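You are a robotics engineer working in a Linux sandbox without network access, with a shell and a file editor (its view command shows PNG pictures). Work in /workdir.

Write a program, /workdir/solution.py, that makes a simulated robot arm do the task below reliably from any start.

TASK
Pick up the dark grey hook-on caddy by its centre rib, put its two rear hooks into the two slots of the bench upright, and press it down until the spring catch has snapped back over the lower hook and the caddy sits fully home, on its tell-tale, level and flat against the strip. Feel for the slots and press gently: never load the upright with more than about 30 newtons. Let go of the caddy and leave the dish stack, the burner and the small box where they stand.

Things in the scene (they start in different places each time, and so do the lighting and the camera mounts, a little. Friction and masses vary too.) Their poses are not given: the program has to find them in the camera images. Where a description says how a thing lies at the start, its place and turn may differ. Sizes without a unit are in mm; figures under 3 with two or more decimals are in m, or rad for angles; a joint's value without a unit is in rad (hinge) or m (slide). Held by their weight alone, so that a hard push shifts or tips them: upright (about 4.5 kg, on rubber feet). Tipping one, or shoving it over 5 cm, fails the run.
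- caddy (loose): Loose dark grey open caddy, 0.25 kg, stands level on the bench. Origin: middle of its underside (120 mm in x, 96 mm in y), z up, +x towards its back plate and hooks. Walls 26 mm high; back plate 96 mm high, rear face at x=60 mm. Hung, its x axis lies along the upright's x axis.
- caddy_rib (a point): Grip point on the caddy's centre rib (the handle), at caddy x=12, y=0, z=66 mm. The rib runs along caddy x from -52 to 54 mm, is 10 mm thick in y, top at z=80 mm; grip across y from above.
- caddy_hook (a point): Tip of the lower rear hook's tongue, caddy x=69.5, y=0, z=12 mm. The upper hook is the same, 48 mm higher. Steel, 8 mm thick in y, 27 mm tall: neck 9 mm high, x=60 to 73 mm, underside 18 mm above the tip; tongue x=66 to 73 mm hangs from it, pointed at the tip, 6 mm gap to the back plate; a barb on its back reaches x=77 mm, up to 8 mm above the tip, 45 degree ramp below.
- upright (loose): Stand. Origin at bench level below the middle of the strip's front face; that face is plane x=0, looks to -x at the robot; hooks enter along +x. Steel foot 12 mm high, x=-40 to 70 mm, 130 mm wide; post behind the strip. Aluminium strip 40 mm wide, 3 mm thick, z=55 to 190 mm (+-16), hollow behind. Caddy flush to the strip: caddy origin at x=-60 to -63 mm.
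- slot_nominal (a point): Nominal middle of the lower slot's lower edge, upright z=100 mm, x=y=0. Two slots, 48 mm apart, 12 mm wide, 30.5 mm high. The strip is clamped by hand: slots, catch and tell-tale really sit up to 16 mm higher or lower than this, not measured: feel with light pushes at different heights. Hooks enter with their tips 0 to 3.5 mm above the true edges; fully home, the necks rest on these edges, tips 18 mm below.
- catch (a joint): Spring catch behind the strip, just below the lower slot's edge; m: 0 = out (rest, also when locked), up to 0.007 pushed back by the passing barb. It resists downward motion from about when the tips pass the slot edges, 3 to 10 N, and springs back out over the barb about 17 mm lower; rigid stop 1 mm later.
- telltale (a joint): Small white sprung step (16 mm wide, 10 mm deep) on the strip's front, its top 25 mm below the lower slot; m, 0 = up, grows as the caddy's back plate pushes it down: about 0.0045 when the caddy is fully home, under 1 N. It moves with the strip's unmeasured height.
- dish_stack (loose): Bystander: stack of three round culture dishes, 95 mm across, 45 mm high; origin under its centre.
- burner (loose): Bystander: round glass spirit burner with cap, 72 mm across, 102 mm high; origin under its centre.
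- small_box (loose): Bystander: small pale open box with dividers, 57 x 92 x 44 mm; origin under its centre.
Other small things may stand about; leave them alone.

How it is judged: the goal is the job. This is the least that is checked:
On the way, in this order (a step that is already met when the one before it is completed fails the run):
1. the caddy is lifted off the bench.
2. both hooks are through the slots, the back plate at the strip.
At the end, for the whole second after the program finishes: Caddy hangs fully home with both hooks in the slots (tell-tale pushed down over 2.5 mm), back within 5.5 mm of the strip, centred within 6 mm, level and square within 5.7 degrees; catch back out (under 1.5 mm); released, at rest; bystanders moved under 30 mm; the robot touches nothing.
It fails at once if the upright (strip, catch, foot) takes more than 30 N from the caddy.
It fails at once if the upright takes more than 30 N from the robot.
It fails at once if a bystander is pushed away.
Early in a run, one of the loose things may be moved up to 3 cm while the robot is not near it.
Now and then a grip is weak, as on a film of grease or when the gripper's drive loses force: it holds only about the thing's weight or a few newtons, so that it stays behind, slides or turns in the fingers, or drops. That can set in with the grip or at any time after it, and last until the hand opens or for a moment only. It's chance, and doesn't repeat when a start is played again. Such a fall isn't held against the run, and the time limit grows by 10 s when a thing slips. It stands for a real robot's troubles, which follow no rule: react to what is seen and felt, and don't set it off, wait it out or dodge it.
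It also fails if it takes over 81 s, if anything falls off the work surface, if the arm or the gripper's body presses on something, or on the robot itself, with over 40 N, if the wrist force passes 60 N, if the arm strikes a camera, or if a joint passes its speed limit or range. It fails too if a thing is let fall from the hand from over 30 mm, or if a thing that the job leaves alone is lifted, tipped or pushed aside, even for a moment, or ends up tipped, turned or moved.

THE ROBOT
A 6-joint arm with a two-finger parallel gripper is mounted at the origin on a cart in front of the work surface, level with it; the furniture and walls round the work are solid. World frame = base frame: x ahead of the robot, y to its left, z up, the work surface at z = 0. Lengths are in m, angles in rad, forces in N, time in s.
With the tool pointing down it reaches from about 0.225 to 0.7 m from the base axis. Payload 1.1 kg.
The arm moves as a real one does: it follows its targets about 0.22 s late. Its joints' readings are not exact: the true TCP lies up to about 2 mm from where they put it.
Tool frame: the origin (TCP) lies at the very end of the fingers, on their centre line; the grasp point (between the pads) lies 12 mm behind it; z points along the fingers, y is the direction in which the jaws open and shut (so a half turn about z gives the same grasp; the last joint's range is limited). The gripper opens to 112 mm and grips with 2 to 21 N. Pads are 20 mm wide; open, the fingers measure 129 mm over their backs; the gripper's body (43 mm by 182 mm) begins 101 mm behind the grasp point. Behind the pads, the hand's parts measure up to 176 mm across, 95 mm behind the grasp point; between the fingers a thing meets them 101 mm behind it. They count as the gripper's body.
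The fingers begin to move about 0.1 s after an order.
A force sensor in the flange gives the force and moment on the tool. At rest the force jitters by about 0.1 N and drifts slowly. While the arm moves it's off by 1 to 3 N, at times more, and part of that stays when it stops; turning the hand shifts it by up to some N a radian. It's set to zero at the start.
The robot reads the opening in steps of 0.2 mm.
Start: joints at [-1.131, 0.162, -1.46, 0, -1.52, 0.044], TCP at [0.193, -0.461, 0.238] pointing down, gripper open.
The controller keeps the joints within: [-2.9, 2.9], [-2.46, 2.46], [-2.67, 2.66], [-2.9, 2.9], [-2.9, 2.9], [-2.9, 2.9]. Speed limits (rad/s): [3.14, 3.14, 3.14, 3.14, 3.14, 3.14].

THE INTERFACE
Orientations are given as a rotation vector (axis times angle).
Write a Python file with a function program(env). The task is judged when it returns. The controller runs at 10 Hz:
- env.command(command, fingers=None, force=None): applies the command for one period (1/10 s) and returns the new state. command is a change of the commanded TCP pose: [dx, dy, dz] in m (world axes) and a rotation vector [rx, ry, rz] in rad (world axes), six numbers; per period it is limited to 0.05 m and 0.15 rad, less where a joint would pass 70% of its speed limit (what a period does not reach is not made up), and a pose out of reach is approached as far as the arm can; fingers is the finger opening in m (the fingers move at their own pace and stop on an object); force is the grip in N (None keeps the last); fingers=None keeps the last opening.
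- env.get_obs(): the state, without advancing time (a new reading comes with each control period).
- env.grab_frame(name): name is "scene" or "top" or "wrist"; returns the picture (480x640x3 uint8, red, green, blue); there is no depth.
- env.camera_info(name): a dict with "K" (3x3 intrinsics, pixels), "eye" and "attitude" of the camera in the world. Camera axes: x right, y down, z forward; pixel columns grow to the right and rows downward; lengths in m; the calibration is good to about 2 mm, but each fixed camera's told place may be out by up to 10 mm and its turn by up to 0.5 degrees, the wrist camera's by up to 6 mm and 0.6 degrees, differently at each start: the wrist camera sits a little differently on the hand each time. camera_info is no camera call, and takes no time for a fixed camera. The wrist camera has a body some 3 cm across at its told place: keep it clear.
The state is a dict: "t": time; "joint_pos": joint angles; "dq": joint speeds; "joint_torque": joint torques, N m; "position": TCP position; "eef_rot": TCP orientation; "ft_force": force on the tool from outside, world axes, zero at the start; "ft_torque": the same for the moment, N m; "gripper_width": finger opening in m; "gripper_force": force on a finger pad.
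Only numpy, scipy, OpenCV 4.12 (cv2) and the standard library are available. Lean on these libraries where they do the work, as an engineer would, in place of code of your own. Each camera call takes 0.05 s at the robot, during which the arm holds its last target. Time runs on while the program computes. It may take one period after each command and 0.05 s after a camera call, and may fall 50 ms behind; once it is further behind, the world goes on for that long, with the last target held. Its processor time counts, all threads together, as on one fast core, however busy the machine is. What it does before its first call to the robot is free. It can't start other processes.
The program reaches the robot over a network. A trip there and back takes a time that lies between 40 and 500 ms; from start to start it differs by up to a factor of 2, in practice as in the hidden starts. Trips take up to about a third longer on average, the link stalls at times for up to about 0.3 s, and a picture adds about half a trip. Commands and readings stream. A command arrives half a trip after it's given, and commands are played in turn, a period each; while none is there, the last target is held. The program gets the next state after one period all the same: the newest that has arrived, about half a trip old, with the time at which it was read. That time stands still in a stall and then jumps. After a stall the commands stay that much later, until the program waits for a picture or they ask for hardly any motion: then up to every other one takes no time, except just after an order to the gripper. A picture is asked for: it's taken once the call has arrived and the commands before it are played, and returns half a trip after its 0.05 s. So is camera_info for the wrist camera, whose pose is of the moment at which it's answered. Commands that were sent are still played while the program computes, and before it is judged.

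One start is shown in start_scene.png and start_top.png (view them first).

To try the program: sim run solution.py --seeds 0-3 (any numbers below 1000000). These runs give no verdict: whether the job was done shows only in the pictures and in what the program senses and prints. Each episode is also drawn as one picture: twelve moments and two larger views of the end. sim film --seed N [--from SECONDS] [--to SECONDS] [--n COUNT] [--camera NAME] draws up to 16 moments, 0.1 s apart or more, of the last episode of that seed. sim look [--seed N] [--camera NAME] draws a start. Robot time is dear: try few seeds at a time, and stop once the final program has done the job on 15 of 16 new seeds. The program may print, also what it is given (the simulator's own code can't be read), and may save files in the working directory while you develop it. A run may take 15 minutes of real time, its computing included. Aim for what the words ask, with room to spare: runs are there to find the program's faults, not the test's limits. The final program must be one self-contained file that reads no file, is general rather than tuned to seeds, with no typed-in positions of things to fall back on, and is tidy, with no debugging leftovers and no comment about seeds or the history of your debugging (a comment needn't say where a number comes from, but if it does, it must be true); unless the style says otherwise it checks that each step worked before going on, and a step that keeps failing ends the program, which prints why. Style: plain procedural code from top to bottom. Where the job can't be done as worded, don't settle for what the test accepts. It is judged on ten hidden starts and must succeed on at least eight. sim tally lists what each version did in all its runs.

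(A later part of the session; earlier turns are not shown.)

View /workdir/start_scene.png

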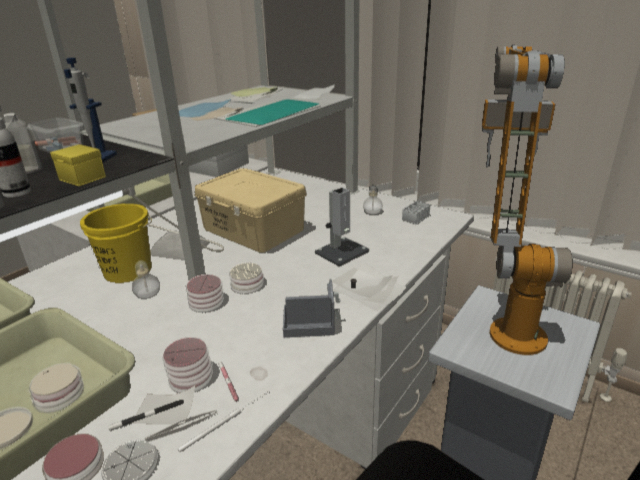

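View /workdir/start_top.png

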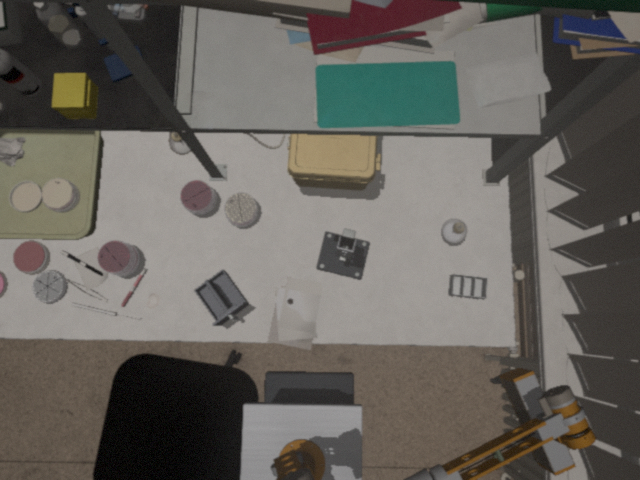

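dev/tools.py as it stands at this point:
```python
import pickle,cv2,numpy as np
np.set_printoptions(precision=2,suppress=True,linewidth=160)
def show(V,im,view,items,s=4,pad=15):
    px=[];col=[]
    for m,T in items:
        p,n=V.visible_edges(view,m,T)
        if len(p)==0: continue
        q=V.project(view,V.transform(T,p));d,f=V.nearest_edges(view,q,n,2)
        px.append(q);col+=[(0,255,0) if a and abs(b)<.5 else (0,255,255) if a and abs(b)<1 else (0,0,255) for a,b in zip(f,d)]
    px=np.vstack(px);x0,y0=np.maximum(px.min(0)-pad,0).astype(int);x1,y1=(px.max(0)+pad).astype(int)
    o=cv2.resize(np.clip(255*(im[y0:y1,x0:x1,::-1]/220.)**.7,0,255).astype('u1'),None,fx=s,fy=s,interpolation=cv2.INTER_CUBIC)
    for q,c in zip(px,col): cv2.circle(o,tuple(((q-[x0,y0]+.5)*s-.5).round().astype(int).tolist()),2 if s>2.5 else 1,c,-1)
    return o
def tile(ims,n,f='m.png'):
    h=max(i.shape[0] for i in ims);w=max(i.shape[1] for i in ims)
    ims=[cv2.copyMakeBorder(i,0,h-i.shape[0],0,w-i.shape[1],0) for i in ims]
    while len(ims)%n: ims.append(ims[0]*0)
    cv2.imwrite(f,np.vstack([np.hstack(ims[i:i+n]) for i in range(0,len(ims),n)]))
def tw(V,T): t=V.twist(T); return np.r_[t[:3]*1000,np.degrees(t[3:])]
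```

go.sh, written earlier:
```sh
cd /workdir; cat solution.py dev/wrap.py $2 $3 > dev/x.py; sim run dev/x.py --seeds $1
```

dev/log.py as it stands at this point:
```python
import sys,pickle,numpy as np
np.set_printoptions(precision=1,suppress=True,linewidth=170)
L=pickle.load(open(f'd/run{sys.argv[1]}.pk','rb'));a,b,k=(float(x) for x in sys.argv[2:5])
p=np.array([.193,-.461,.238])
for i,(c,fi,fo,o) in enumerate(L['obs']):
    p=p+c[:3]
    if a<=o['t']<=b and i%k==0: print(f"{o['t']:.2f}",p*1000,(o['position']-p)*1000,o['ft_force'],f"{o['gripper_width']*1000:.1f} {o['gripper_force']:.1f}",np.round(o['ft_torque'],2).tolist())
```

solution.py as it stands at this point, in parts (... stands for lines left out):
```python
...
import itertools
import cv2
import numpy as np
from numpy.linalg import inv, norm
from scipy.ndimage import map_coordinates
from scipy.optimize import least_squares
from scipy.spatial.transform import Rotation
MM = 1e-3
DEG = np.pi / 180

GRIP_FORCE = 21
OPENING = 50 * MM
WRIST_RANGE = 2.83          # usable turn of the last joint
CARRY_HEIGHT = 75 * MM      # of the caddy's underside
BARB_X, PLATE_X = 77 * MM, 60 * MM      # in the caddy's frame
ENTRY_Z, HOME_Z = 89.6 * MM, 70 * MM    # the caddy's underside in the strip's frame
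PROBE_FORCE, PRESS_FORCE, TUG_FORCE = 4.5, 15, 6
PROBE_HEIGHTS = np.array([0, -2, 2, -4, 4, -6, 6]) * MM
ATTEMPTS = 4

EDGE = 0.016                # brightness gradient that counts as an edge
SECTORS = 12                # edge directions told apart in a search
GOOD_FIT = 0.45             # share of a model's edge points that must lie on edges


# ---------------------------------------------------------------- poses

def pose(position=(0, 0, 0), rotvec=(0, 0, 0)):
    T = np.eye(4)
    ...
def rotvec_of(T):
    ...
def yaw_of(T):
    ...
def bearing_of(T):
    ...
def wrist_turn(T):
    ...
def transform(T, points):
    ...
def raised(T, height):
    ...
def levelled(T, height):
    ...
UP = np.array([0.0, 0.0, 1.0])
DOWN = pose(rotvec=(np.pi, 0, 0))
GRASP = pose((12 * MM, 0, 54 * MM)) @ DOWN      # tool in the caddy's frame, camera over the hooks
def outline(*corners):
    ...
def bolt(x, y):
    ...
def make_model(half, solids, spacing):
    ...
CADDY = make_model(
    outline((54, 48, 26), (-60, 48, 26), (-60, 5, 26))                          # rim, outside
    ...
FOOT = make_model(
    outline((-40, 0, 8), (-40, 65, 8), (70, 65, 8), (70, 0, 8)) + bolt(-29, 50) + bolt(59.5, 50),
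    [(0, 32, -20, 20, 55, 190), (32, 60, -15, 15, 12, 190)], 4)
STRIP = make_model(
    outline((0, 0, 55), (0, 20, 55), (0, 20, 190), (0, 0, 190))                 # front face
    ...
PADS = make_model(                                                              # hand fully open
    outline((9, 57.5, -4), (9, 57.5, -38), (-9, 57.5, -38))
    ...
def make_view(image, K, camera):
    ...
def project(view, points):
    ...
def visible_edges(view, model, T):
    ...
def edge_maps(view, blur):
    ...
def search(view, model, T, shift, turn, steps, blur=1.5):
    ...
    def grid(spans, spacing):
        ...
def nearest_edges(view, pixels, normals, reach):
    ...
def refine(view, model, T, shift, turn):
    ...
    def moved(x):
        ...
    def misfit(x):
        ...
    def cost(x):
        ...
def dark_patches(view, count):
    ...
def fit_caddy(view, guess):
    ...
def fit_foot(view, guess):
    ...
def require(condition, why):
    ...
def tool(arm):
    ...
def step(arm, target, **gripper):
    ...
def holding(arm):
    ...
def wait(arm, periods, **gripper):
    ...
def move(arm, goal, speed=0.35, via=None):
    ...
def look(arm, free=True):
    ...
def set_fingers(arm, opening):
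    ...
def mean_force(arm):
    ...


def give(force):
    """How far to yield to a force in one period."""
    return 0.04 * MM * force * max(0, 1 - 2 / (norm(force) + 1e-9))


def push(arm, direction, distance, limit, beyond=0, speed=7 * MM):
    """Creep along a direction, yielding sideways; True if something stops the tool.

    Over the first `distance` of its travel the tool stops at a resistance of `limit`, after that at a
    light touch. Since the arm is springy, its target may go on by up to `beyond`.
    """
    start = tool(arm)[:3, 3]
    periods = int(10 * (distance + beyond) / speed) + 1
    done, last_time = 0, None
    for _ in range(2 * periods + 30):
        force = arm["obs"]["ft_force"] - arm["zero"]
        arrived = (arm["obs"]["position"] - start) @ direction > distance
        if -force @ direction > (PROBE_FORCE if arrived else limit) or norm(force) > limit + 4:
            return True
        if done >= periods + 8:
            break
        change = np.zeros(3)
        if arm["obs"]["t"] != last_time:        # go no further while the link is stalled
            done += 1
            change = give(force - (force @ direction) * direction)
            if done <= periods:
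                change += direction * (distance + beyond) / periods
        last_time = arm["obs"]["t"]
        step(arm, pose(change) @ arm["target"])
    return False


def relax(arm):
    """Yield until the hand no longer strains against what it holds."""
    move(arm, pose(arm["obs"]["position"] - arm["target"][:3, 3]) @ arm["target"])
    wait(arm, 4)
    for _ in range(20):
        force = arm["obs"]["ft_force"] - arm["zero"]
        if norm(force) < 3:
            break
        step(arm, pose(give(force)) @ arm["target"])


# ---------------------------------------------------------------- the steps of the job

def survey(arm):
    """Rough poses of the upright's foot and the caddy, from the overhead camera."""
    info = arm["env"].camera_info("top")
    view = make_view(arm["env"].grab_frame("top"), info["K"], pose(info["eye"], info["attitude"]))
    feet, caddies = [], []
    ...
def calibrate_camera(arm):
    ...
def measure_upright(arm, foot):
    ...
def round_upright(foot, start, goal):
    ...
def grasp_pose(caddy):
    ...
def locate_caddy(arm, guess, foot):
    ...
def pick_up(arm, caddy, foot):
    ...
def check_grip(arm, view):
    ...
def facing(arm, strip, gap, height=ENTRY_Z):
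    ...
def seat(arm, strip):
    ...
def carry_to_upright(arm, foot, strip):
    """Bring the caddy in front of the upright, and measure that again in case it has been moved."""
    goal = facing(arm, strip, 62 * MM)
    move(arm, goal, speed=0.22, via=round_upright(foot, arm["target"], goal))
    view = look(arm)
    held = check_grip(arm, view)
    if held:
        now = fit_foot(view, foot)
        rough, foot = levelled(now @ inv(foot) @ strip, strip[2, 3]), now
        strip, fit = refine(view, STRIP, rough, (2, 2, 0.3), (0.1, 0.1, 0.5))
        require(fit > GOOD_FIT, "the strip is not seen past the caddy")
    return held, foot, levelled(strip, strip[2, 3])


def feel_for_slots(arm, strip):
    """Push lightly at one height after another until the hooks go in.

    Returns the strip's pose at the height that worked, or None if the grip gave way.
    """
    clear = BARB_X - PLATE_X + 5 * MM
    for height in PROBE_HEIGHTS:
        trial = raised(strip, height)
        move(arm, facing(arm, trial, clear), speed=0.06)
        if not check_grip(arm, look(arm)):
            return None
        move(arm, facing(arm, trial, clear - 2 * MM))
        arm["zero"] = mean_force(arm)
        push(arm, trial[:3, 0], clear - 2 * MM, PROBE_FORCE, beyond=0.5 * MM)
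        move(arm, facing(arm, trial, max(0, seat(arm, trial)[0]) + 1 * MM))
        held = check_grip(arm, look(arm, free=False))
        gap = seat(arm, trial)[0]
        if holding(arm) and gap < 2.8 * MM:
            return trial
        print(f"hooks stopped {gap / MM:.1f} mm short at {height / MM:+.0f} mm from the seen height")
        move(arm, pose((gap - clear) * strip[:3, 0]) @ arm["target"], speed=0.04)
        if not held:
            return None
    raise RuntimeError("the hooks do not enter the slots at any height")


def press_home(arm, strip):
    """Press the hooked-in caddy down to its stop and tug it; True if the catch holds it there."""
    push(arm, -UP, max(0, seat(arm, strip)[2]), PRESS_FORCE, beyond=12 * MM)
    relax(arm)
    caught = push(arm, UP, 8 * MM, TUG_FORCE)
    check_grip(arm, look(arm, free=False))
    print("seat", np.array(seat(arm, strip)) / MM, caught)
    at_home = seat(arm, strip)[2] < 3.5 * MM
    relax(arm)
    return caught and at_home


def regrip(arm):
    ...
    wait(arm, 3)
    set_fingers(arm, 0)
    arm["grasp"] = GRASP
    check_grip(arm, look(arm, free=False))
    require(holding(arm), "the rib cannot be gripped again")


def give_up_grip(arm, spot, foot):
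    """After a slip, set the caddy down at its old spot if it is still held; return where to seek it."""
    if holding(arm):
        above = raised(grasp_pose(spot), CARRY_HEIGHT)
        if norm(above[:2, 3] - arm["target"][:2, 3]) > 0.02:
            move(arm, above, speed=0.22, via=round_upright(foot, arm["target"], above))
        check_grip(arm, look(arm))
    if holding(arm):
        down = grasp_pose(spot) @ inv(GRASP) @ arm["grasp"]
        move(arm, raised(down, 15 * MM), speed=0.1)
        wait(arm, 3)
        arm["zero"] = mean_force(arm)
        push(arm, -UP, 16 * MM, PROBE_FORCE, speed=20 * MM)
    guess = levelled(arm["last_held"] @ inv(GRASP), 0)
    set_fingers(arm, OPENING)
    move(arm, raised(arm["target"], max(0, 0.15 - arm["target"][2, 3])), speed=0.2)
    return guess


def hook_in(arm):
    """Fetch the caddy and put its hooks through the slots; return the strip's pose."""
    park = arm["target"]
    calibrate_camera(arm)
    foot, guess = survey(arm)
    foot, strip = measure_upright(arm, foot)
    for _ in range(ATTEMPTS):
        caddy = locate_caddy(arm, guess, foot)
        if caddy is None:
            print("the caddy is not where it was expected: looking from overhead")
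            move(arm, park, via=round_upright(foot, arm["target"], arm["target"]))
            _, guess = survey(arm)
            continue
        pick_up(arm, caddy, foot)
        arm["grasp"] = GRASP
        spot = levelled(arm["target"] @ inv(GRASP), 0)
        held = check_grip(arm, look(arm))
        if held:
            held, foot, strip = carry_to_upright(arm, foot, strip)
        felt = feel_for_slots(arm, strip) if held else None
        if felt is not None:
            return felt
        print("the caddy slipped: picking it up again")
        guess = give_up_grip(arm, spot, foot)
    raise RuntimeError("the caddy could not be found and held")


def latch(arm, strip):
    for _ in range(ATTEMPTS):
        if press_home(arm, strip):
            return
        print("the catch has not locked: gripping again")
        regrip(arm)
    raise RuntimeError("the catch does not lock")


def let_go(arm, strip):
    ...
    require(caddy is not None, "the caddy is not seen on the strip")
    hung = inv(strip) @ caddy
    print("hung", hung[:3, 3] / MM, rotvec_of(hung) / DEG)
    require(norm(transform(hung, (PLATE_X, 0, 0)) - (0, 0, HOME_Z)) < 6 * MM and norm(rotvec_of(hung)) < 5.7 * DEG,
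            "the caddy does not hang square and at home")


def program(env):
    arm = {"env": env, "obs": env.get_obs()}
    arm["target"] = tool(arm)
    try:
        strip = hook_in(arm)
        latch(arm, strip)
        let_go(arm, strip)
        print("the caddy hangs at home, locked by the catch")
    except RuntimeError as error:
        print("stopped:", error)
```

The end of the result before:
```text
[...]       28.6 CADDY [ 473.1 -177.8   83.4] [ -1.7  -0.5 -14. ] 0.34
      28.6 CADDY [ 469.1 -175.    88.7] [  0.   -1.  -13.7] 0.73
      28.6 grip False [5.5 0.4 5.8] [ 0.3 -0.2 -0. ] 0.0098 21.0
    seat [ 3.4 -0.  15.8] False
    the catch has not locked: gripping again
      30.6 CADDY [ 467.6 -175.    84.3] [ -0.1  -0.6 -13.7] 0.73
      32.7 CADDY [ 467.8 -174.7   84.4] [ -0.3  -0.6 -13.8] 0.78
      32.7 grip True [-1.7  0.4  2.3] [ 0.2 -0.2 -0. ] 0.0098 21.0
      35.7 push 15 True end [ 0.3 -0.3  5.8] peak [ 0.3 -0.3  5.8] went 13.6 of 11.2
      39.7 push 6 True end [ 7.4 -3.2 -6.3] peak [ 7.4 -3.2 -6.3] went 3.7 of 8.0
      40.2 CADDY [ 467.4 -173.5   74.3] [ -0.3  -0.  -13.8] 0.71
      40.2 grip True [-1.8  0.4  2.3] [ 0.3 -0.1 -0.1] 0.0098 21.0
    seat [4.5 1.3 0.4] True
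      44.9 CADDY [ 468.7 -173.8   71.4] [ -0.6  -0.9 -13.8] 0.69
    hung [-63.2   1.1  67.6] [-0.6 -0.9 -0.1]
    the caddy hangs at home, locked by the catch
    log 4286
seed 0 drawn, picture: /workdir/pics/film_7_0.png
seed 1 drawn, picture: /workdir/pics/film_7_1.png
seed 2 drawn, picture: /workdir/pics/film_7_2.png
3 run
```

```bash
cd /workdir; python3 dev/log.py 2332 22.5 33.2 1 | cut -c1-82
cat > dev/t6.py <<'E'
import sys;sys.path[:0]=['.','dev']
import solution as V;from tools import *
L=pickle.load(open(f'd/run{sys.argv[1]}.pk','rb'))
tile([cv2.putText(cv2.resize(f[1][20:260,160:440,::-1],None,fx=2.2,fy=2.2),'%.1f'%f[2]['t'],(5,30),0,1,(0,0,255),2) for f in L['frames'][int(sys.argv[2]):int(sys.argv[3])]],3)
E
python3 dev/t6.py 2332 6 15
```

View /workdir/m.png

```text
22.50 [ 563.1 -223.3  155.4] [ 0.8 -0.6  0.1] [-11.7   1.   -1.1] 9.8 21.0 [0.33, 
22.59 [ 563.1 -223.3  155.4] [ 0.7 -0.6 -0.1] [-11.6   0.7  -0.8] 9.8 21.0 [0.31, 
22.69 [ 563.1 -223.3  155.4] [ 0.7 -0.6 -0.2] [-11.7   0.6  -1.2] 9.8 21.0 [0.3, 1
23.22 [ 563.  -223.2  154.7] [ 0.9 -0.7  0.5] [-11.6   0.8  -1.3] 9.8 21.0 [0.3, 1
23.32 [ 562.8 -223.2  154. ] [ 1.  -0.7  1. ] [-11.4   0.8  -1.1] 9.8 21.0 [0.3, 1
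23.42 [ 562.7 -223.1  153.3] [ 1.1 -0.8  1.3] [-11.4   0.6  -1.1] 9.8 21.0 [0.29, 
23.52 [ 562.6 -223.1  152.6] [ 1.3 -0.9  1.5] [-11.3   0.7  -1. ] 9.8 21.0 [0.28, 
23.62 [ 562.4 -223.   151.9] [ 1.4 -0.9  1.5] [-10.8  -0.3  -1.4] 9.8 21.0 [0.25, 
23.72 [ 562.3 -223.   151.2] [ 1.5 -0.9  1.6] [-11.   -0.1  -0.9] 9.8 21.0 [0.23, 
23.81 [ 562.2 -222.9  150.5] [ 1.6 -0.9  1.7] [-10.   -0.2  -1.3] 9.8 21.0 [0.21, 
23.92 [ 562.2 -222.9  149.9] [ 1.6 -0.9  2. ] [-8.8 -0.7 -1.8] 9.8 21.0 [0.17, 0.8
24.02 [ 562.1 -222.9  149.2] [ 1.5 -0.9  2.3] [-7.8 -0.6 -2.2] 9.8 21.0 [0.11, 0.6
24.06 [ 562.1 -222.9  148.5] [ 1.5 -0.9  2.9] [-7.5 -1.  -2.5] 9.8 21.0 [0.08, 0.6
24.06 [ 562.1 -222.9  147.8] [ 1.5 -0.9  3.6] [-7.5 -1.  -2.5] 9.8 21.0 [0.08, 0.6
24.32 [ 562.1 -222.9  147.8] [ 1.3 -0.8  2.7] [-6.2 -1.4 -1.5] 9.8 21.0 [-0.02, 0.
24.42 [ 562.1 -222.9  147.1] [ 0.9 -0.7  3.1] [-6.4 -1.6 -1. ] 9.8 21.0 [-0.02, 0.
24.52 [ 562.1 -222.9  146.4] [ 0.4 -0.5  3.2] [-7.1 -1.2 -0.8] 9.8 21.0 [0.01, 0.3
24.62 [ 562.1 -222.9  145.7] [ 0.  -0.4  3.5] [-7.2 -0.4 -0.1] 9.8 21.0 [0.04, 0.4
24.72 [ 562.1 -222.9  145. ] [-0.2 -0.3  3.9] [-8.5 -0.6  0.8] 9.8 21.0 [0.07, 0.5
24.82 [ 562.1 -222.9  144.3] [-0.3 -0.3  4.3] [-9.4 -0.2  2.2] 9.8 21.0 [0.12, 0.6
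24.92 [ 562.1 -222.9  143.6] [-0.1 -0.4  4.5] [-9.5 -0.2  2.6] 9.8 21.0 [0.12, 0.7
25.02 [ 562.  -222.9  142.9] [-0.1 -0.4  4.7] [-9.4 -0.2  3.1] 9.8 21.0 [0.12, 0.7
25.12 [ 562.  -222.8  142.2] [-0.  -0.5  4.8] [-9.7 -0.6  3.2] 9.8 21.0 [0.13, 0.7
25.22 [ 561.9 -222.8  141.5] [-0.1 -0.4  4.8] [-9.6 -0.5  2.9] 9.8 21.0 [0.15, 0.8
25.32 [ 561.9 -222.8  140.8] [-0.9 -0.1  2.5] [-8.5 -0.5 -0.8] 9.8 21.0 [0.14, 0.8
25.42 [ 561.8 -222.8  140.1] [-0.9 -0.1  1.2] [-7.5 -0.7 -0.8] 9.8 21.0 [0.09, 0.6
25.52 [ 561.8 -222.8  139.4] [-0.8 -0.1  1.4] [-8.2 -0.7 -1. ] 9.8 21.0 [0.1, 0.73
25.62 [ 561.8 -222.8  138.7] [-0.8 -0.1  1.4] [-7.9 -1.  -1.5] 9.8 21.0 [0.11, 0.7
25.73 [ 561.8 -222.8  138. ] [-0.8 -0.1  1.3] [-8.4 -0.9 -1.4] 9.8 21.0 [0.12, 0.7
25.82 [ 561.8 -222.8  137.3] [-0.7 -0.1  1.4] [-8.3 -0.9 -2.4] 9.8 21.0 [0.12, 0.7
25.92 [ 561.8 -222.8  136.6] [-0.7 -0.1  1. ] [-7.4 -0.9 -4. ] 9.8 21.0 [0.1, 0.7,
26.02 [ 561.8 -222.8  135.9] [-0.6 -0.1  1.2] [-7.2 -1.1 -3.5] 9.8 21.0 [0.11, 0.6
26.12 [ 561.8 -222.8  135.2] [-0.5 -0.1  1.7] [-7.5 -1.2 -3.1] 9.8 21.0 [0.11, 0.6
26.22 [ 561.8 -222.8  134.5] [-0.2 -0.2  2.1] [-7.5 -1.2 -3.9] 9.8 21.0 [0.09, 0.6
26.32 [ 561.8 -222.8  133.9] [ 0.2 -0.4  2.6] [-7.2 -1.5 -3.8] 9.8 21.0 [0.07, 0.5
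26.43 [ 561.8 -222.8  133.2] [ 0.5 -0.5  3. ] [-7.  -1.7 -3.6] 9.8 21.0 [0.04, 0.4
26.52 [ 561.8 -222.8  132.5] [ 0.5 -0.5  3.5] [-7.4 -1.2 -2.5] 9.8 21.0 [0.04, 0.4
26.62 [ 561.8 -222.8  131.8] [ 0.5 -0.5  4. ] [-7.8 -1.4 -1.8] 9.8 21.0 [0.05, 0.5
26.72 [ 561.8 -222.8  131.1] [ 0.5 -0.5  4.2] [-7.5 -1.3 -1.6] 9.8 21.0 [0.05, 0.5
26.82 [ 561.8 -222.8  130.4] [ 0.5 -0.5  4.1] [-7.5 -1.3 -0. ] 9.8 21.0 [0.04, 0.4
26.92 [ 561.8 -222.8  129.7] [ 0.5 -0.5  4.7] [-8.1 -1.1  1. ] 9.8 21.0 [0.07, 0.5
26.92 [ 561.8 -222.8  129. ] [ 0.5 -0.5  5.4] [-8.1 -1.1  1. ] 9.8 21.0 [0.07, 0.5
26.92 [ 561.8 -222.8  129. ] [ 0.5 -0.5  5.4] [-8.1 -1.1  1. ] 9.8 21.0 [0.07, 0.5
27.22 [ 561.8 -222.8  129. ] [ 0.6 -0.7  5.1] [-10.2   0.1   5.9] 9.8 21.0 [0.2, 0
27.32 [ 562.3 -223.   131.3] [ 0.2 -0.5  2.7] [-10.4   0.3   6.3] 9.8 21.0 [0.22, 
27.43 [ 562.7 -223.2  133.6] [-0.2 -0.3  0.4] [-10.4   0.6   6.8] 9.8 21.0 [0.25, 
27.52 [ 562.7 -223.2  133.6] [-0.2 -0.3  0.4] [-10.4   0.6   7. ] 9.8 21.0 [0.24, 
27.62 [ 562.7 -223.2  133.6] [-0.2 -0.3  0.4] [-9.2 -0.2  5.9] 9.8 21.0 [0.15, 0.6
27.72 [ 562.7 -223.2  133.6] [-0.2 -0.3  0.5] [-8.6 -0.3  4.4] 9.8 21.0 [0.11, 0.5
27.82 [ 562.7 -223.2  133.6] [-0.3 -0.2  0.6] [-8.8 -0.6  4.4] 9.8 21.0 [0.1, 0.47
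27.92 [ 562.6 -223.1  133.7] [-0.2 -0.2  0.5] [-8.8 -0.4  4.7] 9.8 21.0 [0.11, 0.4
28.02 [ 562.5 -223.1  134. ] [-0.1 -0.2  0.3] [-9.2 -0.1  4.7] 9.8 21.0 [0.11, 0.5
28.12 [ 562.5 -223.1  134.2] [-0.  -0.3  0.1] [-9.4 -0.2  5. ] 9.8 21.0 [0.12, 0.5
28.22 [ 562.4 -223.   134.4] [ 0.1 -0.3 -0.1] [-9.3 -0.1  4.8] 9.8 21.0 [0.11, 0.5
28.32 [ 562.3 -223.   134.6] [ 0.1 -0.3 -0.3] [-9.  -0.1  4.4] 9.8 21.0 [0.1, 0.49
28.42 [ 562.2 -222.9  134.8] [ 0.2 -0.4 -0.5] [-8.9 -0.2  4.7] 9.8 21.0 [0.09, 0.4
28.42 [ 562.1 -222.9  135. ] [ 0.3 -0.4 -0.7] [-8.9 -0.2  4.7] 9.8 21.0 [0.09, 0.4
28.42 [ 562.1 -222.9  135.2] [ 0.4 -0.4 -0.9] [-8.9 -0.2  4.7] 9.8 21.0 [0.09, 0.4
28.72 [ 562.  -222.8  135.4] [ 0.4 -0.4 -1.1] [-7.5 -0.6  4. ] 9.8 21.0 [0.04, 0.3
28.82 [ 561.9 -222.8  135.6] [ 0.4 -0.4 -1.2] [-7.3 -0.8  3.5] 9.8 21.0 [0.02, 0.2
28.92 [ 561.9 -222.8  135.7] [ 0.4 -0.4 -1.4] [-7.1 -1.1  3.4] 9.8 21.0 [-0.01, 0.
29.02 [ 561.9 -222.8  135.9] [ 0.4 -0.4 -1.5] [-6.5 -0.9  3.5] 9.8 21.0 [-0.05, 0.
29.12 [ 561.9 -222.7  136. ] [ 0.4 -0.4 -1.6] [-6.5 -1.2  2.6] 9.8 21.0 [-0.06, 0.
29.22 [ 561.9 -222.7  136.2] [ 0.4 -0.4 -1.7] [-6.4 -1.3  1.1] 9.8 21.0 [-0.06, 0.
29.32 [ 561.9 -222.7  136.2] [ 0.4 -0.4 -1.7] [-6.3 -1.3  0.7] 9.8 21.0 [-0.05, 0.
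29.42 [ 561.9 -222.7  136.3] [ 0.4 -0.4 -1.7] [-5.9 -1.5 -0.3] 9.8 21.0 [-0.06, 0.
29.52 [ 561.9 -222.7  136.9] [ 0.  -0.3 -2.3] [-6.2 -1.1 -1. ] 9.8 21.0 [-0.07, 0.
29.62 [ 561.9 -222.7  137.6] [-0.5 -0.1 -2.8] [-6.3 -1.2 -2.2] 9.8 21.0 [-0.05, 0.
29.72 [ 561.9 -222.7  138.3] [-0.8 -0.  -3. ] [-5.8 -1.5 -2.2] 9.8 21.0 [-0.05, 0.
29.82 [ 561.9 -222.7  138.9] [-1.   0.1 -3.2] [-5.8 -0.8 -2.1] 9.8 21.0 [-0.07, 0.
29.93 [ 561.9 -222.7  139.6] [-0.9  0.1 -2.9] [-5.4 -1.4 -3.1] 9.8 21.0 [-0.08, 0.
30.02 [ 561.9 -222.7  140.3] [-0.9  0.1 -3.4] [-4.8 -1.4 -4.1] 9.8 21.0 [-0.11, 0.
30.12 [ 561.9 -222.7  140.9] [-0.9  0.1 -3.8] [-4.1 -2.  -5.6] 9.8 21.0 [-0.14, -0
30.15 [ 561.9 -222.7  141.6] [-0.9  0.1 -4.4] [-4.  -2.2 -5.8] 9.8 21.0 [-0.14, -0
30.15 [ 561.9 -222.7  142.3] [-0.9  0.1 -5. ] [-4.  -2.2 -5.8] 9.8 21.0 [-0.14, -0
30.42 [ 561.9 -222.7  142.3] [-0.8  0.2 -4.2] [-1.5 -3.  -9.9] 9.8 21.0 [-0.29, -0
30.52 [ 561.9 -222.7  142.3] [-0.9  0.3 -1.5] [-4.6 -2.2 -5. ] 9.8 21.0 [-0.12, 0.
30.62 [ 561.9 -222.7  142.3] [-0.9  0.4  2.1] [-5.8 -1.4 -3. ] 9.8 21.0 [-0.04, 0.
30.72 [ 561.9 -222.7  142.3] [-1.   0.3  3.6] [-6.3 -1.  -1.9] 9.8 21.0 [-0.03, 0.
30.82 [ 561.9 -222.7  142.3] [-1.   0.1  3.7] [-7.4 -0.8 -0.6] 9.8 21.0 [0.08, 0.5
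30.92 [ 561.9 -222.7  142.3] [-1.  -0.   3.7] [-8.7 -0.4 -0.1] 9.8 21.0 [0.21, 0.7
31.52 [ 561.9 -222.6  143.8] [-0.3 -0.4 -0.1] [-10.3   0.3  -0.3] 9.8 21.0 [0.31, 
31.62 [ 561.9 -222.5  145.4] [-1.  -1.  -3.7] [-9.2 -0.3 -1.5] 9.8 21.0 [0.32, 0.9
31.72 [ 561.9 -222.5  145.4] [-1.  -0.9 -3.7] [-8.6 -0.3 -2. ] 9.8 21.0 [0.21, 0.8
31.82 [ 561.9 -222.5  145.4] [-1.  -0.8 -3.7] [-7.  -1.  -2.4] 9.8 21.0 [0.1, 0.56
31.82 [ 561.9 -222.5  145.4] [-1.  -0.8 -3.7] [-7.  -1.  -2.4] 9.8 21.0 [0.1, 0.56
32.02 [ 561.9 -222.5  145.4] [-1.  -0.8 -2.6] [-6.4 -1.  -3.5] 9.8 21.0 [0.04, 0.4
32.12 [ 561.9 -222.5  145.4] [-1.  -0.8 -2.1] [-6.7 -1.  -3.7] 9.8 21.0 [0.05, 0.4
32.22 [ 561.9 -222.5  145.4] [-1.  -0.9 -1.8] [-6.7 -1.1 -3.6] 9.8 21.0 [0.06, 0.5
32.32 [ 561.9 -222.5  145.4] [ 1.9 -1.9  1.5] [-6.  -1.6 -0.5] 16.2 0.0 [-0.04, 0.
32.42 [ 561.9 -222.5  145.4] [ 3.4 -2.3  3.2] [-6.  -1.1 -0.5] 28.8 0.0 [-0.03, 0.
32.52 [ 561.9 -222.5  145.4] [ 1.3 -1.2  3.3] [-6.  -1.6 -0.5] 42.0 0.0 [-0.06, 0.
32.62 [ 561.9 -222.5  145.4] [ 1.6 -1.2  3.4] [-5.8 -2.2 -0.3] 49.0 0.0 [-0.06, 0.
32.72 [ 561.9 -222.5  145.4] [ 1.2 -0.9  3.4] [-6.3 -1.4 -0.1] 49.9 0.0 [-0.04, 0.
32.82 [ 561.9 -222.5  145.4] [ 1.2 -0.9  3.4] [-6.1 -1.5  0.2] 50.1 0.0 [-0.04, 0.
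32.92 [ 561.9 -222.5  145.4] [ 1.3 -0.9  3.4] [-6.3 -1.7  0. ] 50.1 0.0 [-0.04, 0.
33.02 [ 561.9 -222.5  145.4] [ 1.3 -0.9  3.4] [-6.5 -1.5  0.2] 50.1 0.0 [-0.04, 0.
```

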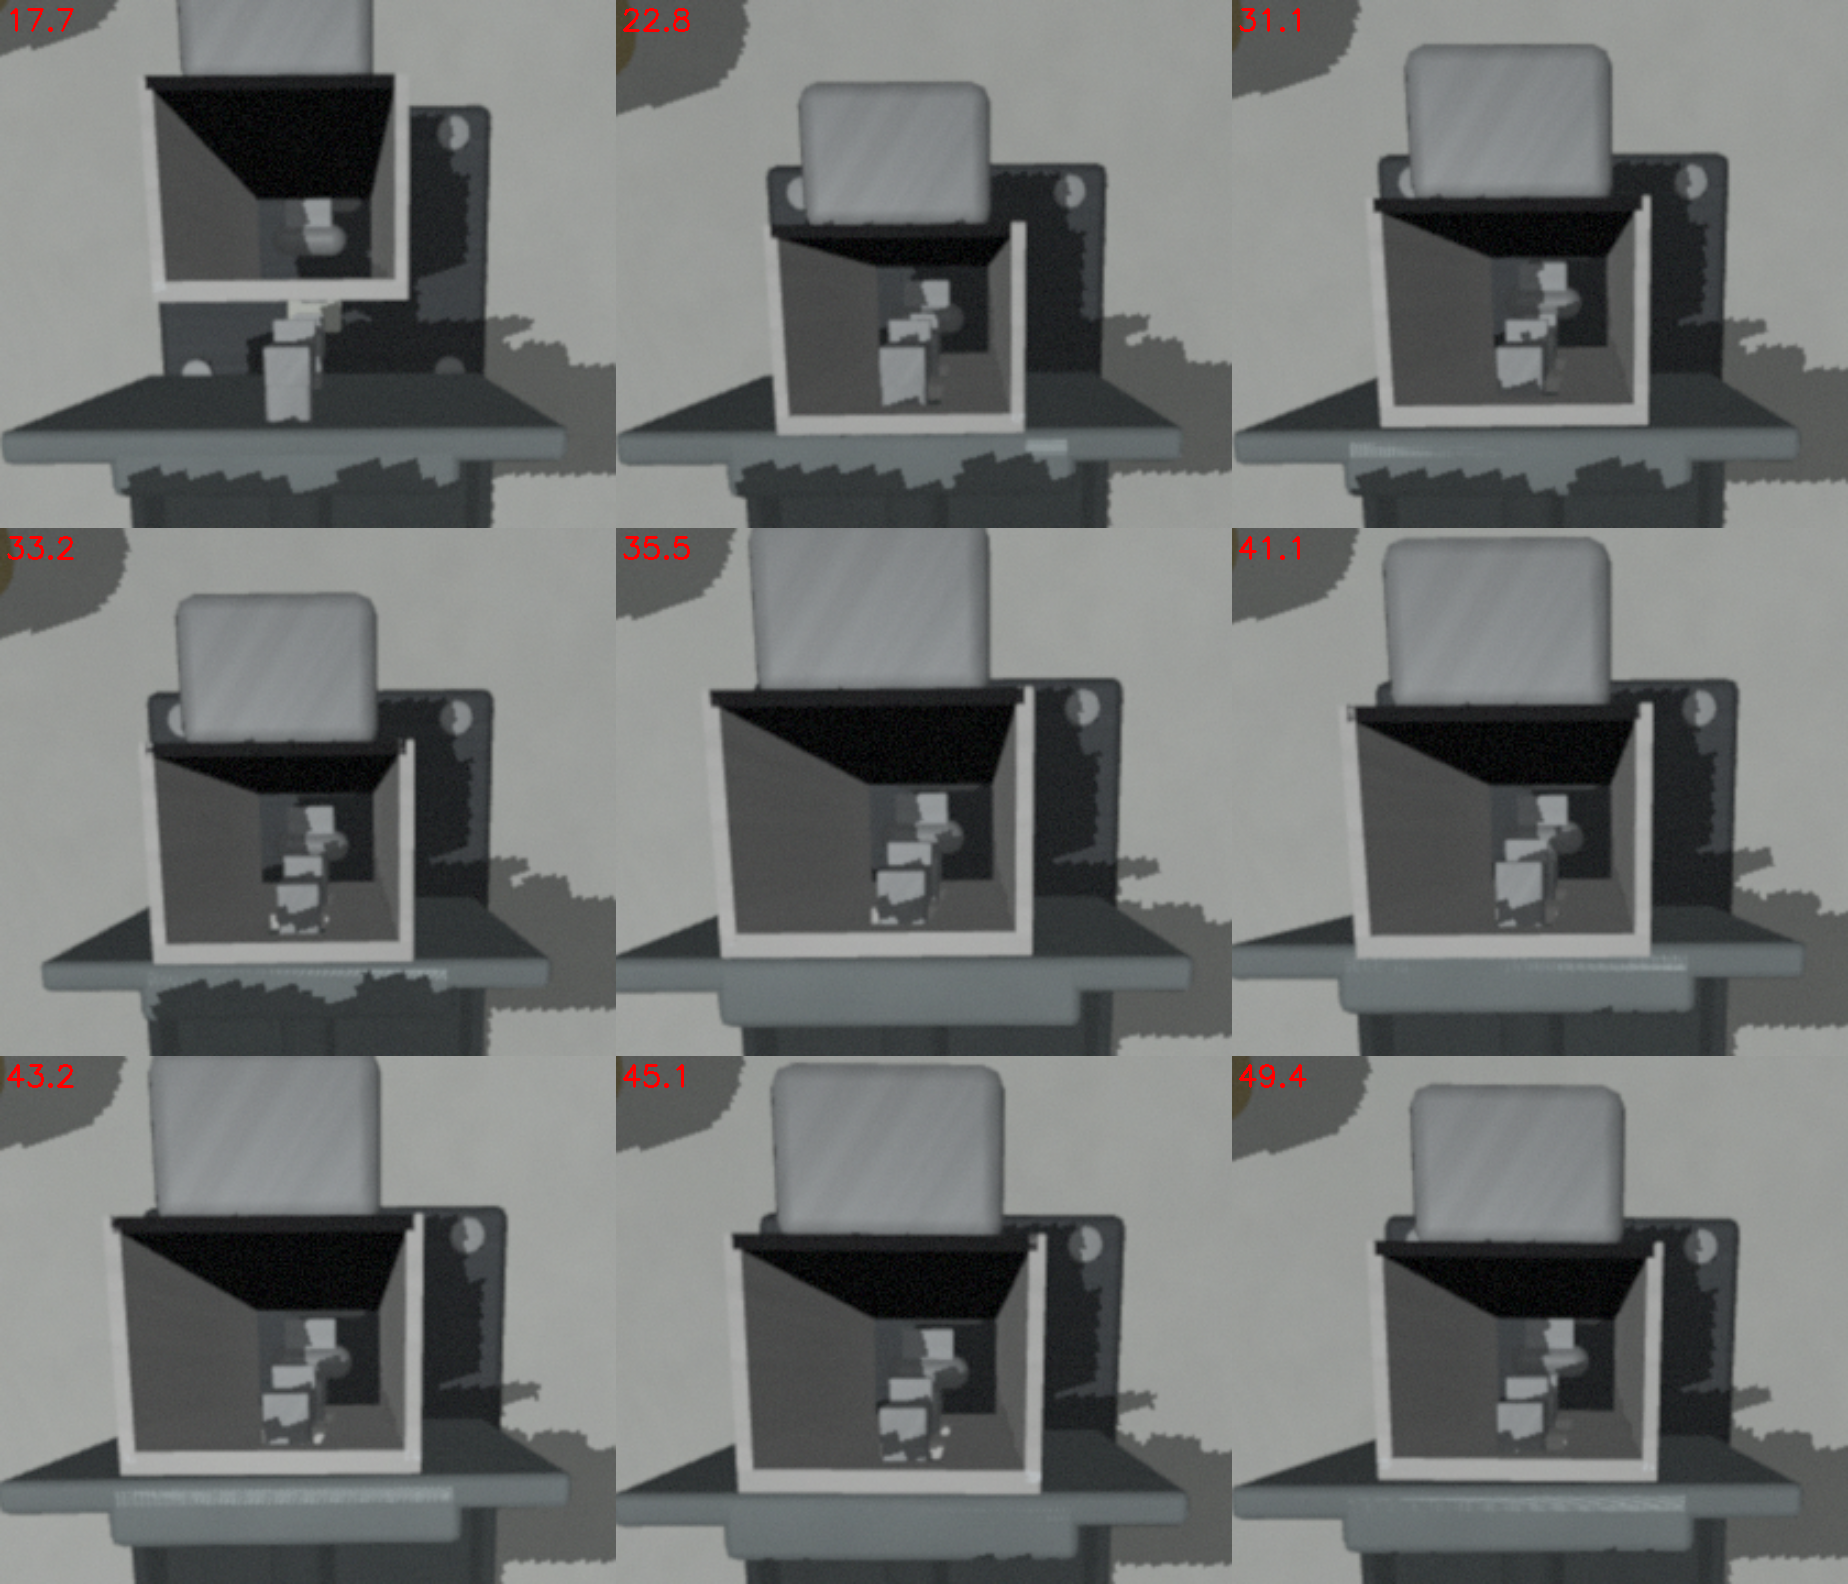

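```bash
cd /workdir; python3 - <<'E'
s=open('solution.py').read()
a=s.index("def push(");b=s.index("# ---------------------------------------------------------------- the steps")
s=s[:a]+'''def push(arm, direction, distance, limit, beyond=0, speed=7 * MM):
    """Creep along a direction, yielding to sideways forces; True if something stops the tool.

    A resistance of `limit` stops it, and once it has gone `distance`, SEAT_FORCE does too. Since the
    arm is springy, its target may go on by up to `beyond`.
    """
    start = arm["obs"]["position"]
    periods = int(10 * (distance + beyond) / speed) + 1
    done, last_time = 0, None
    for _ in range(2 * periods + 30):
        force = arm["obs"]["ft_force"] - arm["zero"]
        resistance = -force @ direction
        arrived = (arm["obs"]["position"] - start) @ direction > distance
        if resistance > limit or norm(force) > limit + 4 or (arrived and resistance > SEAT_FORCE):
            return True
        if done >= periods + 8:
            break
        change = np.zeros(3)
        if arm["obs"]["t"] != last_time:        # go no further while the link is stalled
            done += 1
            sideways = force + resistance * direction
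            if norm(sideways) > FORCE_NOISE:
                change += 0.04 * MM * sideways * (1 - FORCE_NOISE / norm(sideways))
            if done <= periods:
                change += direction * (distance + beyond) / periods
        last_time = arm["obs"]["t"]
        step(arm, pose(change) @ arm["target"])
    return False


'''+s[b:]
a=s.index("def give(");b=s.index("def push(");s=s[:a]+s[b:]
s=s.replace("PROBE_FORCE, PRESS_FORCE, TUG_FORCE = 4.5, 15, 6","PROBE_FORCE, SEAT_FORCE, PRESS_FORCE, FORCE_NOISE = 4.5, 7, 15, 2")
s=s.replace("gap < 2.8 * MM","gap < 5 * MM")
s=s.replace('''        move(arm, pose((gap - clear) * strip[:3, 0]) @ arm["target"], speed=0.04)
''','''        push(arm, -strip[:3, 0], max(0, clear - gap), PRESS_FORCE, speed=15 * MM)
''')
a=s.index("def press_home");b=s.index("def give_up_grip")
s=s[:a]+'''def press_down(arm, strip):
    """Press the hooked-in caddy past the catch, then ease off; True if a firm stop was felt."""
    stopped = push(arm, -UP, max(0, seat(arm, strip)[2]), PRESS_FORCE, beyond=12 * MM)
    move(arm, pose(arm["obs"]["position"] - arm["target"][:3, 3]) @ arm["target"])
    wait(arm, 5)
    return stopped


def let_go(arm):
    """Open the hand, draw it clear and return the caddy's pose; None if it no longer hangs there."""
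    expected = tool(arm) @ inv(arm["grasp"])
    set_fingers(arm, OPENING)
    move(arm, raised(arm["target"], 0.05), speed=0.1)
    return fit_caddy(look(arm), expected)


def at_home(caddy, strip):
    hung = inv(strip) @ caddy
    x, y, z = transform(hung, (PLATE_X, 0, 0))
    print("hung", np.array([x, y, z - HOME_Z]) / MM, rotvec_of(hung) / DEG)
    return abs(x) < 5 * MM and abs(y) < 4 * MM and -6 * MM < z - HOME_Z < 1 * MM and norm(rotvec_of(hung)) < 5 * DEG


def latch(arm, strip):
    """Press until a firm stop is felt and the released caddy is seen at home; False if it came off."""
    for _ in range(ATTEMPTS):
        stopped = press_down(arm, strip)
        caddy = let_go(arm)
        if caddy is None:
            return False
        if at_home(caddy, strip) and stopped:
            return True
        print("not sure that the caddy is home: gripping and pressing again")
        move(arm, caddy @ GRASP, speed=0.1)
        wait(arm, 3)
        set_fingers(arm, 0)
        arm["grasp"] = GRASP
        check_grip(arm, look(arm, free=False))
        require(holding(arm), "the hanging caddy cannot be gripped again")
    raise RuntimeError("the caddy does not go fully home")


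'''+s[b:]
s=s.replace('''def hook_in(arm):
    """Fetch the caddy and put its hooks through the slots; return the strip's pose."""
''','''def hang_caddy(arm):
''').replace('''        if felt is not None:
            return felt
''','''        if felt is not None and latch(arm, felt):
            return
''')
a=s.rindex("def latch(");b=s.index("def program")
s=s[:a]+s[b:]
s=s.replace('''        strip = hook_in(arm)
        latch(arm, strip)
        let_go(arm, strip)
        print("the caddy hangs at home, locked by the catch")''','''        hang_caddy(arm)
        print("the caddy hangs fully home")''')
open('solution.py','w').write(s)
E
cat > dev/win.py <<'E'
_ffs=feel_for_slots
def feel_for_slots(arm, strip):
    for h in (3,2.3,1.6,0.9,-1,-1.8,-2.6,-3.4):
        trial=raised(strip,h*MM); move(arm, facing(arm, trial, .020), speed=0.06); look(arm); move(arm, facing(arm, trial, .018)); arm['zero']=mean_force(arm)
        n=len(_L['obs']); r=_push(arm,trial[:3,0],.011,4.0,speed=.01); wait(arm,3)
        F=np.array([o[3]['ft_force'] for o in _L['obs'][n:]])-arm['zero']
        print('h',h,r,'seat',np.array(seat(arm,strip))*1000-[0,0,19.6],'peak',F[norm(F,axis=1).argmax()])
        move(arm, facing(arm, trial, .020), speed=0.04)
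    return _ffs(arm,strip)
E
sh dev/go.sh 3,5 dev/win.py
```

```text
seed 3: ran (62.91 s, 1.43 s of it while the program computed)
  peaks (forces smoothed over 0.04 s; joint_speed as a share of its limit): {'wrist_N': 8.64, 'joint_speed': 0.68}
  printed:
    h 3 True seat [13.1 -2.3  0.8] peak [-7.1  1.1  2.5]
    h 2.3 True seat [12.3 -1.5  0.2] peak [-7.4 -0.1  1.2]
    h 1.6 False seat [6.7 1.3 1. ] peak [-0.2 -0.1 -1.2]
    h 0.9 False seat [7.  0.1 0.9] peak [-0.8  0.4 -0.1]
    h -1 False seat [ 6.5  1.3 -1. ] peak [0.1 1.2 0.5]
    h -1.8 False seat [ 6.9  0.4 -1.8] peak [-0.9 -0.6 -0.2]
    h -2.6 False seat [ 6.8  0.5 -2.6] peak [-0.6  0.3  0.7]
    h -3.4 False seat [ 6.5  0.1 -3.1] peak [-2.  -0.6  1.7]
      53.6 push 4.5 False end [-3.2  0.8 -0.1] peak [-3.4  0.5 -0.1] went 20.0 of 20.0
      58.4 push 15 True end [-5.1  1.4  8.7] peak [-5.1  1.4  8.7] went 22.0 of 19.0
      61.1 low fit CADDY 0.61
      61.1 low fit CADDY 0.6
    hung [-1.3  0.1 -3.1] [-0.1 -1.9 -0.1]
    the caddy hangs fully home
    log 9397
seed 5: ran (58.68 s, 1.37 s of it while the program computed)
  peaks (forces smoothed over 0.04 s; joint_speed as a share of its limit): {'wrist_N': 10.18, 'joint_speed': 0.4}
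  printed:
    h 3 False seat [ 6.3 -0.   2.1] peak [-1.3  1.2 -5.6]
    h 2.3 False seat [ 7.1 -0.1  1.5] peak [-0.2  1.  -0.7]
    h 1.6 False seat [ 7.  -0.   1.6] peak [-0.8  0.5  0.1]
    h 0.9 False seat [ 7.  -0.   0.9] peak [-0.6 -0.5  0.5]
    h -1 True seat [13.6  0.5 -1.2] peak [-9.   1.3  5.6]
    h -1.8 True seat [14.3  0.1 -1.8] peak [-8.7  1.5  5.5]
    h -2.6 True seat [15.2  0.2 -2.8] peak [-9.3  1.2  6.8]
    h -3.4 True seat [16.   0.2 -3.5] peak [-9.1  1.1  6.1]
      49.7 push 4.5 True end [-4.8  0.5  0.1] peak [-4.8  0.5  0.1] went 19.8 of 20.0
      54.3 push 15 True end [-5.9  1.1 10.2] peak [-5.9  1.1 10.2] went 20.3 of 19.0
    hung [-1.1  0.1 -1. ] [-0.3 -2.   0.1]
    the caddy hangs fully home
    log 6818
seed 3 drawn, picture: /workdir/pics/film_9_3.png
seed 5 drawn, picture: /workdir/pics/film_9_5.png
2 run
```

```bash
cd /workdir; cat > dev/t7.py <<'E'
import sys;sys.path[:0]=['.','dev']
import solution as V;from tools import *
for r in sys.argv[1:]:
    L=pickle.load(open(f'd/run{r}.pk','rb'));S=[f for f in L['fits'] if f[1]=='STRIP'];Fo=[f for f in L['fits'] if f[1]=='FOOT'];Cd=[f for f in L['fits'] if f[1]=='CADDY']
    def vw(i,P,C): v=V.make_view(L['frames'][i][1],np.eye(3),C);v['P']=P;return v
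    i,n,P,C,T,q=S[1];v=vw(i,P,C)
    z=[V.refine(v,V.STRIP,T,(2,2,3),t)[0][2,3]*1000 for t in((.1,.1,.5),(.5,.5,.5))]
    i,n,P,C,T0,q=S[0];z0=V.refine(vw(i,P,C),V.STRIP,T0,(5,5,5),(.5,.5,.5))[0][2,3]*1000
    hz=V.transform(Cd[-1][4],(.06,0,0))[2]*1000-70
    i,n,P,C,_,q=Cd[-1];zl,ql=V.refine(vw(i,P,C),V.STRIP,T,(2,2,3),(.1,.1,.5))
    print(r,'hung minus: oblique,obl free,used,level,level free,last',hz-np.array([T0[2,3]*1000,z0,T[2,3]*1000,*z,zl[2,3]*1000]),round(ql,2),'feet',[round(f[4][2,3]*1000,1) for f in Fo])
E
python3 dev/t7.py 3386 2332 7274 4286 9397 6818
```

```text
3386 hung minus: oblique,obl free,used,level,level free,last [-2.19 -2.22 -2.27 -2.47 -2.45 -4.41] 0.72 feet [np.float64(-0.1), np.float64(0.5)]
2332 hung minus: oblique,obl free,used,level,level free,last [-1.62 -1.57 -1.85 -2.18 -2.15 -3.87] 0.8 feet [np.float64(0.7), np.float64(0.5)]
7274 hung minus: oblique,obl free,used,level,level free,last [-1.71 -1.7  -1.98 -2.29 -2.33 -2.79] 0.68 feet [np.float64(-0.2), np.float64(0.9)]
4286 hung minus: oblique,obl free,used,level,level free,last [-1.33 -1.49 -1.43 -1.79 -1.91 -3.41] 0.7 feet [np.float64(0.5), np.float64(0.6)]
9397 hung minus: oblique,obl free,used,level,level free,last [-3.08 -2.69 -3.03 -2.83 -1.79 -4.19] 0.61 feet [np.float64(0.0), np.float64(0.4)]
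6818 hung minus: oblique,obl free,used,level,level free,last [-0.72 -0.66 -0.97 -1.69 -1.84 -3.86] 0.74 feet [np.float64(0.4), np.float64(0.6)]
```

```bash
cd /workdir; python3 - <<'E'
s=open('solution.py').read()
s=s.replace('''        strip, fit = refine(view, STRIP, rough, (2, 2, 0.3), (0.1, 0.1, 0.5))
''','''        strip, fit = refine(view, STRIP, rough, (2, 2, 2), (0.5, 0.5, 0.5))
''').replace("return held, foot, levelled(strip, strip[2, 3])","return held, foot, strip").replace("89.6 * MM","90 * MM")
a=s.index("def feel_for_slots");b=s.index("def press_down")
s=s[:a]+'''def line_up(arm, strip):
    """Hold the hooks just in front of the slots; False if the grip has given way."""
    for _ in range(3):
        move(arm, facing(arm, strip, STANDOFF), speed=0.06)
        if not check_grip(arm, look(arm)):
            return False
        _, y, z = seat(arm, strip)
        if max(abs(y), abs(z + HOME_Z - ENTRY_Z)) < 0.7 * MM:
            break
    move(arm, facing(arm, strip, STANDOFF))
    return True


def feel_for_slots(arm, strip):
    """Push lightly at one height after another until the hooks go in; False if the grip gives way."""
    for height in PROBE_HEIGHTS:
        trial = raised(strip, height)
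        if not line_up(arm, trial):
            return False
        arm["zero"] = mean_force(arm)
        push(arm, trial[:3, 0], STANDOFF, PROBE_FORCE, beyond=0.5 * MM)
        move(arm, facing(arm, trial, max(0, seat(arm, trial)[0]) + 1 * MM))
        held = check_grip(arm, look(arm, free=False))
        gap = seat(arm, trial)[0]
        if holding(arm) and gap < 5 * MM:
            return True
        print(f"the hooks stopped {gap / MM:.1f} mm short, {height / MM:+.0f} mm from the height seen")
        push(arm, -trial[:3, 0], max(0, STANDOFF - gap), PRESS_FORCE, speed=15 * MM)
        if not held:
            return False
    raise RuntimeError("the hooks do not enter the slots at any height")


'''+s[b:]
s=s.replace('''        felt = feel_for_slots(arm, strip) if held else None
        if felt is not None and latch(arm, felt):
''','''        if held and feel_for_slots(arm, strip) and latch(arm, strip):
''')
s=s.replace("BARB_X, PLATE_X = 77 * MM, 60 * MM      # in the caddy's frame","PLATE_X = 60 * MM           # rear face of the back plate, in the caddy's frame\nSTANDOFF = 21 * MM          # of that face from the strip; the hooks stand out 17 mm")
s=s.replace("if at_home(caddy, strip) and stopped:","if at_home(caddy, strip) and (stopped or arm[\"obs\"][\"t\"] > LAST_CHECK):")
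s=s.replace("ATTEMPTS = 4\n","ATTEMPTS = 4\nLAST_CHECK = 68             # time after which a caddy seen at home is not pressed again to make sure\n")
open('solution.py','w').write(s)
E
cat > dev/inj.py <<'E'
# fault injection for testing only: MODE chosen in a separate file
def inject(log, fingers, force):
    st=log['st']; o=log['obs'][-1][3] if log['obs'] else None
    if o is None or st.get('done'): return fingers, force
    if st.get('on'):
        st['n']+=1
        if fingers is not None and fingers>0: st['done']=True; return fingers, force
        if KIND=='weak': return fingers, 2
        if KIND=='drop': return (0.03,21) if st['n']<3 else (0,21)
    held=.007<o['gripper_width']<.014
    if held: st['h']=st.get('h',0)+1
    go={'grip':held,'carry':st.get('h',0)>34,'near':len(log['phase'])==1 and st.setdefault('k',len(log['obs']))+DELAY<len(log['obs'])}[WHEN]
    if go: st['on']=True; st['n']=0; print('INJECT',KIND,o['t'],o['position']*1000)
    return fingers, force
E
echo "KIND='drop';WHEN='carry';DELAY=0;VERBOSE=True" > dev/m1.py; sh dev/go.sh 6 dev/inj.py dev/m1.py
echo "KIND='drop';WHEN='near';DELAY=3;VERBOSE=True" > dev/m2.py; sh dev/go.sh 7 dev/inj.py dev/m2.py
```

```text
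seed 6: ran (20.66 s, 2.08 s of it while the program computed)
  peaks (forces smoothed over 0.04 s; joint_speed as a share of its limit): {'wrist_N': 2.57, 'joint_speed': 0.34}
  printed:
      0.0 PADS [ 0.3  1.6 -4.9] [ 0.  -0.  -0.2] 0.95
      3.3 FOOT [ 545.  -151.5   -0.2] [-0. -0. -4.] 0.78
      3.3 STRIP [ 544.8 -151.7   15.5] [-0.1  0.  -4.1] 0.83
      7.1 CADDY [477.9 125.8  -1.1] [ -0.3   0.2 143.9] 0.87
      11.4 CADDY [477.4 125.5  73.3] [  0.    0.4 143.8] 0.84
      11.4 grip True [-0.5  0.4 -1.7] [ 0.   0.4 -0.1] 0.0098 21.0
    INJECT drop 13.1 [434.3 -10.4 154.7]
      14.4 grip False [-0.5  0.4 -1.7] [ 0.   0.4 -0.1] 0.0005 0.0
    the caddy slipped: picking it up again
      16.5 CADDY [ 448.6 -132.6   -2.5] [ -0.    0.4 176. ] 0.17
      16.5 CADDY [ 446.6 -137.3   20.2] [  0.6   1.1 173.4] 0.16
    the caddy is not where it was expected: looking from overhead
    stopped: the overhead camera does not show the upright and the caddy
    log 3414
seed 6 drawn, picture: /workdir/pics/film_10_6.png
1 run
seed 7: ran (14.81 s, 1.22 s of it while the program computed)
  peaks (forces smoothed over 0.04 s; joint_speed as a share of its limit): {'wrist_N': 2.96, 'joint_speed': 0.32}
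  printed:
      0.0 PADS [ 0.3 -1.7 -1.9] [ 0.  -0.  -0.3] 0.94
      3.6 FOOT [664.5 -30.2  -1.4] [ 0.   0.1 -9.2] 0.93
      3.6 STRIP [662.2 -30.1  -5.8] [-0.2  0.  -9.1] 0.64
      6.6 CADDY [493.  248.4  -1.2] [-0.6  0.2 85.6] 0.81
      10.8 CADDY [492.3 248.7  73.4] [-0.2  0.4 85.6] 0.81
      10.8 grip True [-0.6  0.5 -1.3] [ 0.3  0.3 -0. ] 0.0098 21.0
      13.2 CADDY [540.7  -9.9  84.9] [ 0.   0.  -8.9] 0.81
      13.2 grip True [-0.6  0.4 -1.3] [0.3 0.3 0. ] 0.0098 21.0
      13.2 FOOT [662.7 -31.1   0.2] [-0.   0.  -9.3] 0.98
      13.2 STRIP [658.6 -30.5  -6. ] [-0.2  0.5 -9.4] 0.43
    stopped: the strip is not seen past the caddy
    log 1349
seed 7 drawn, picture: /workdir/pics/film_11_7.png
1 run
```

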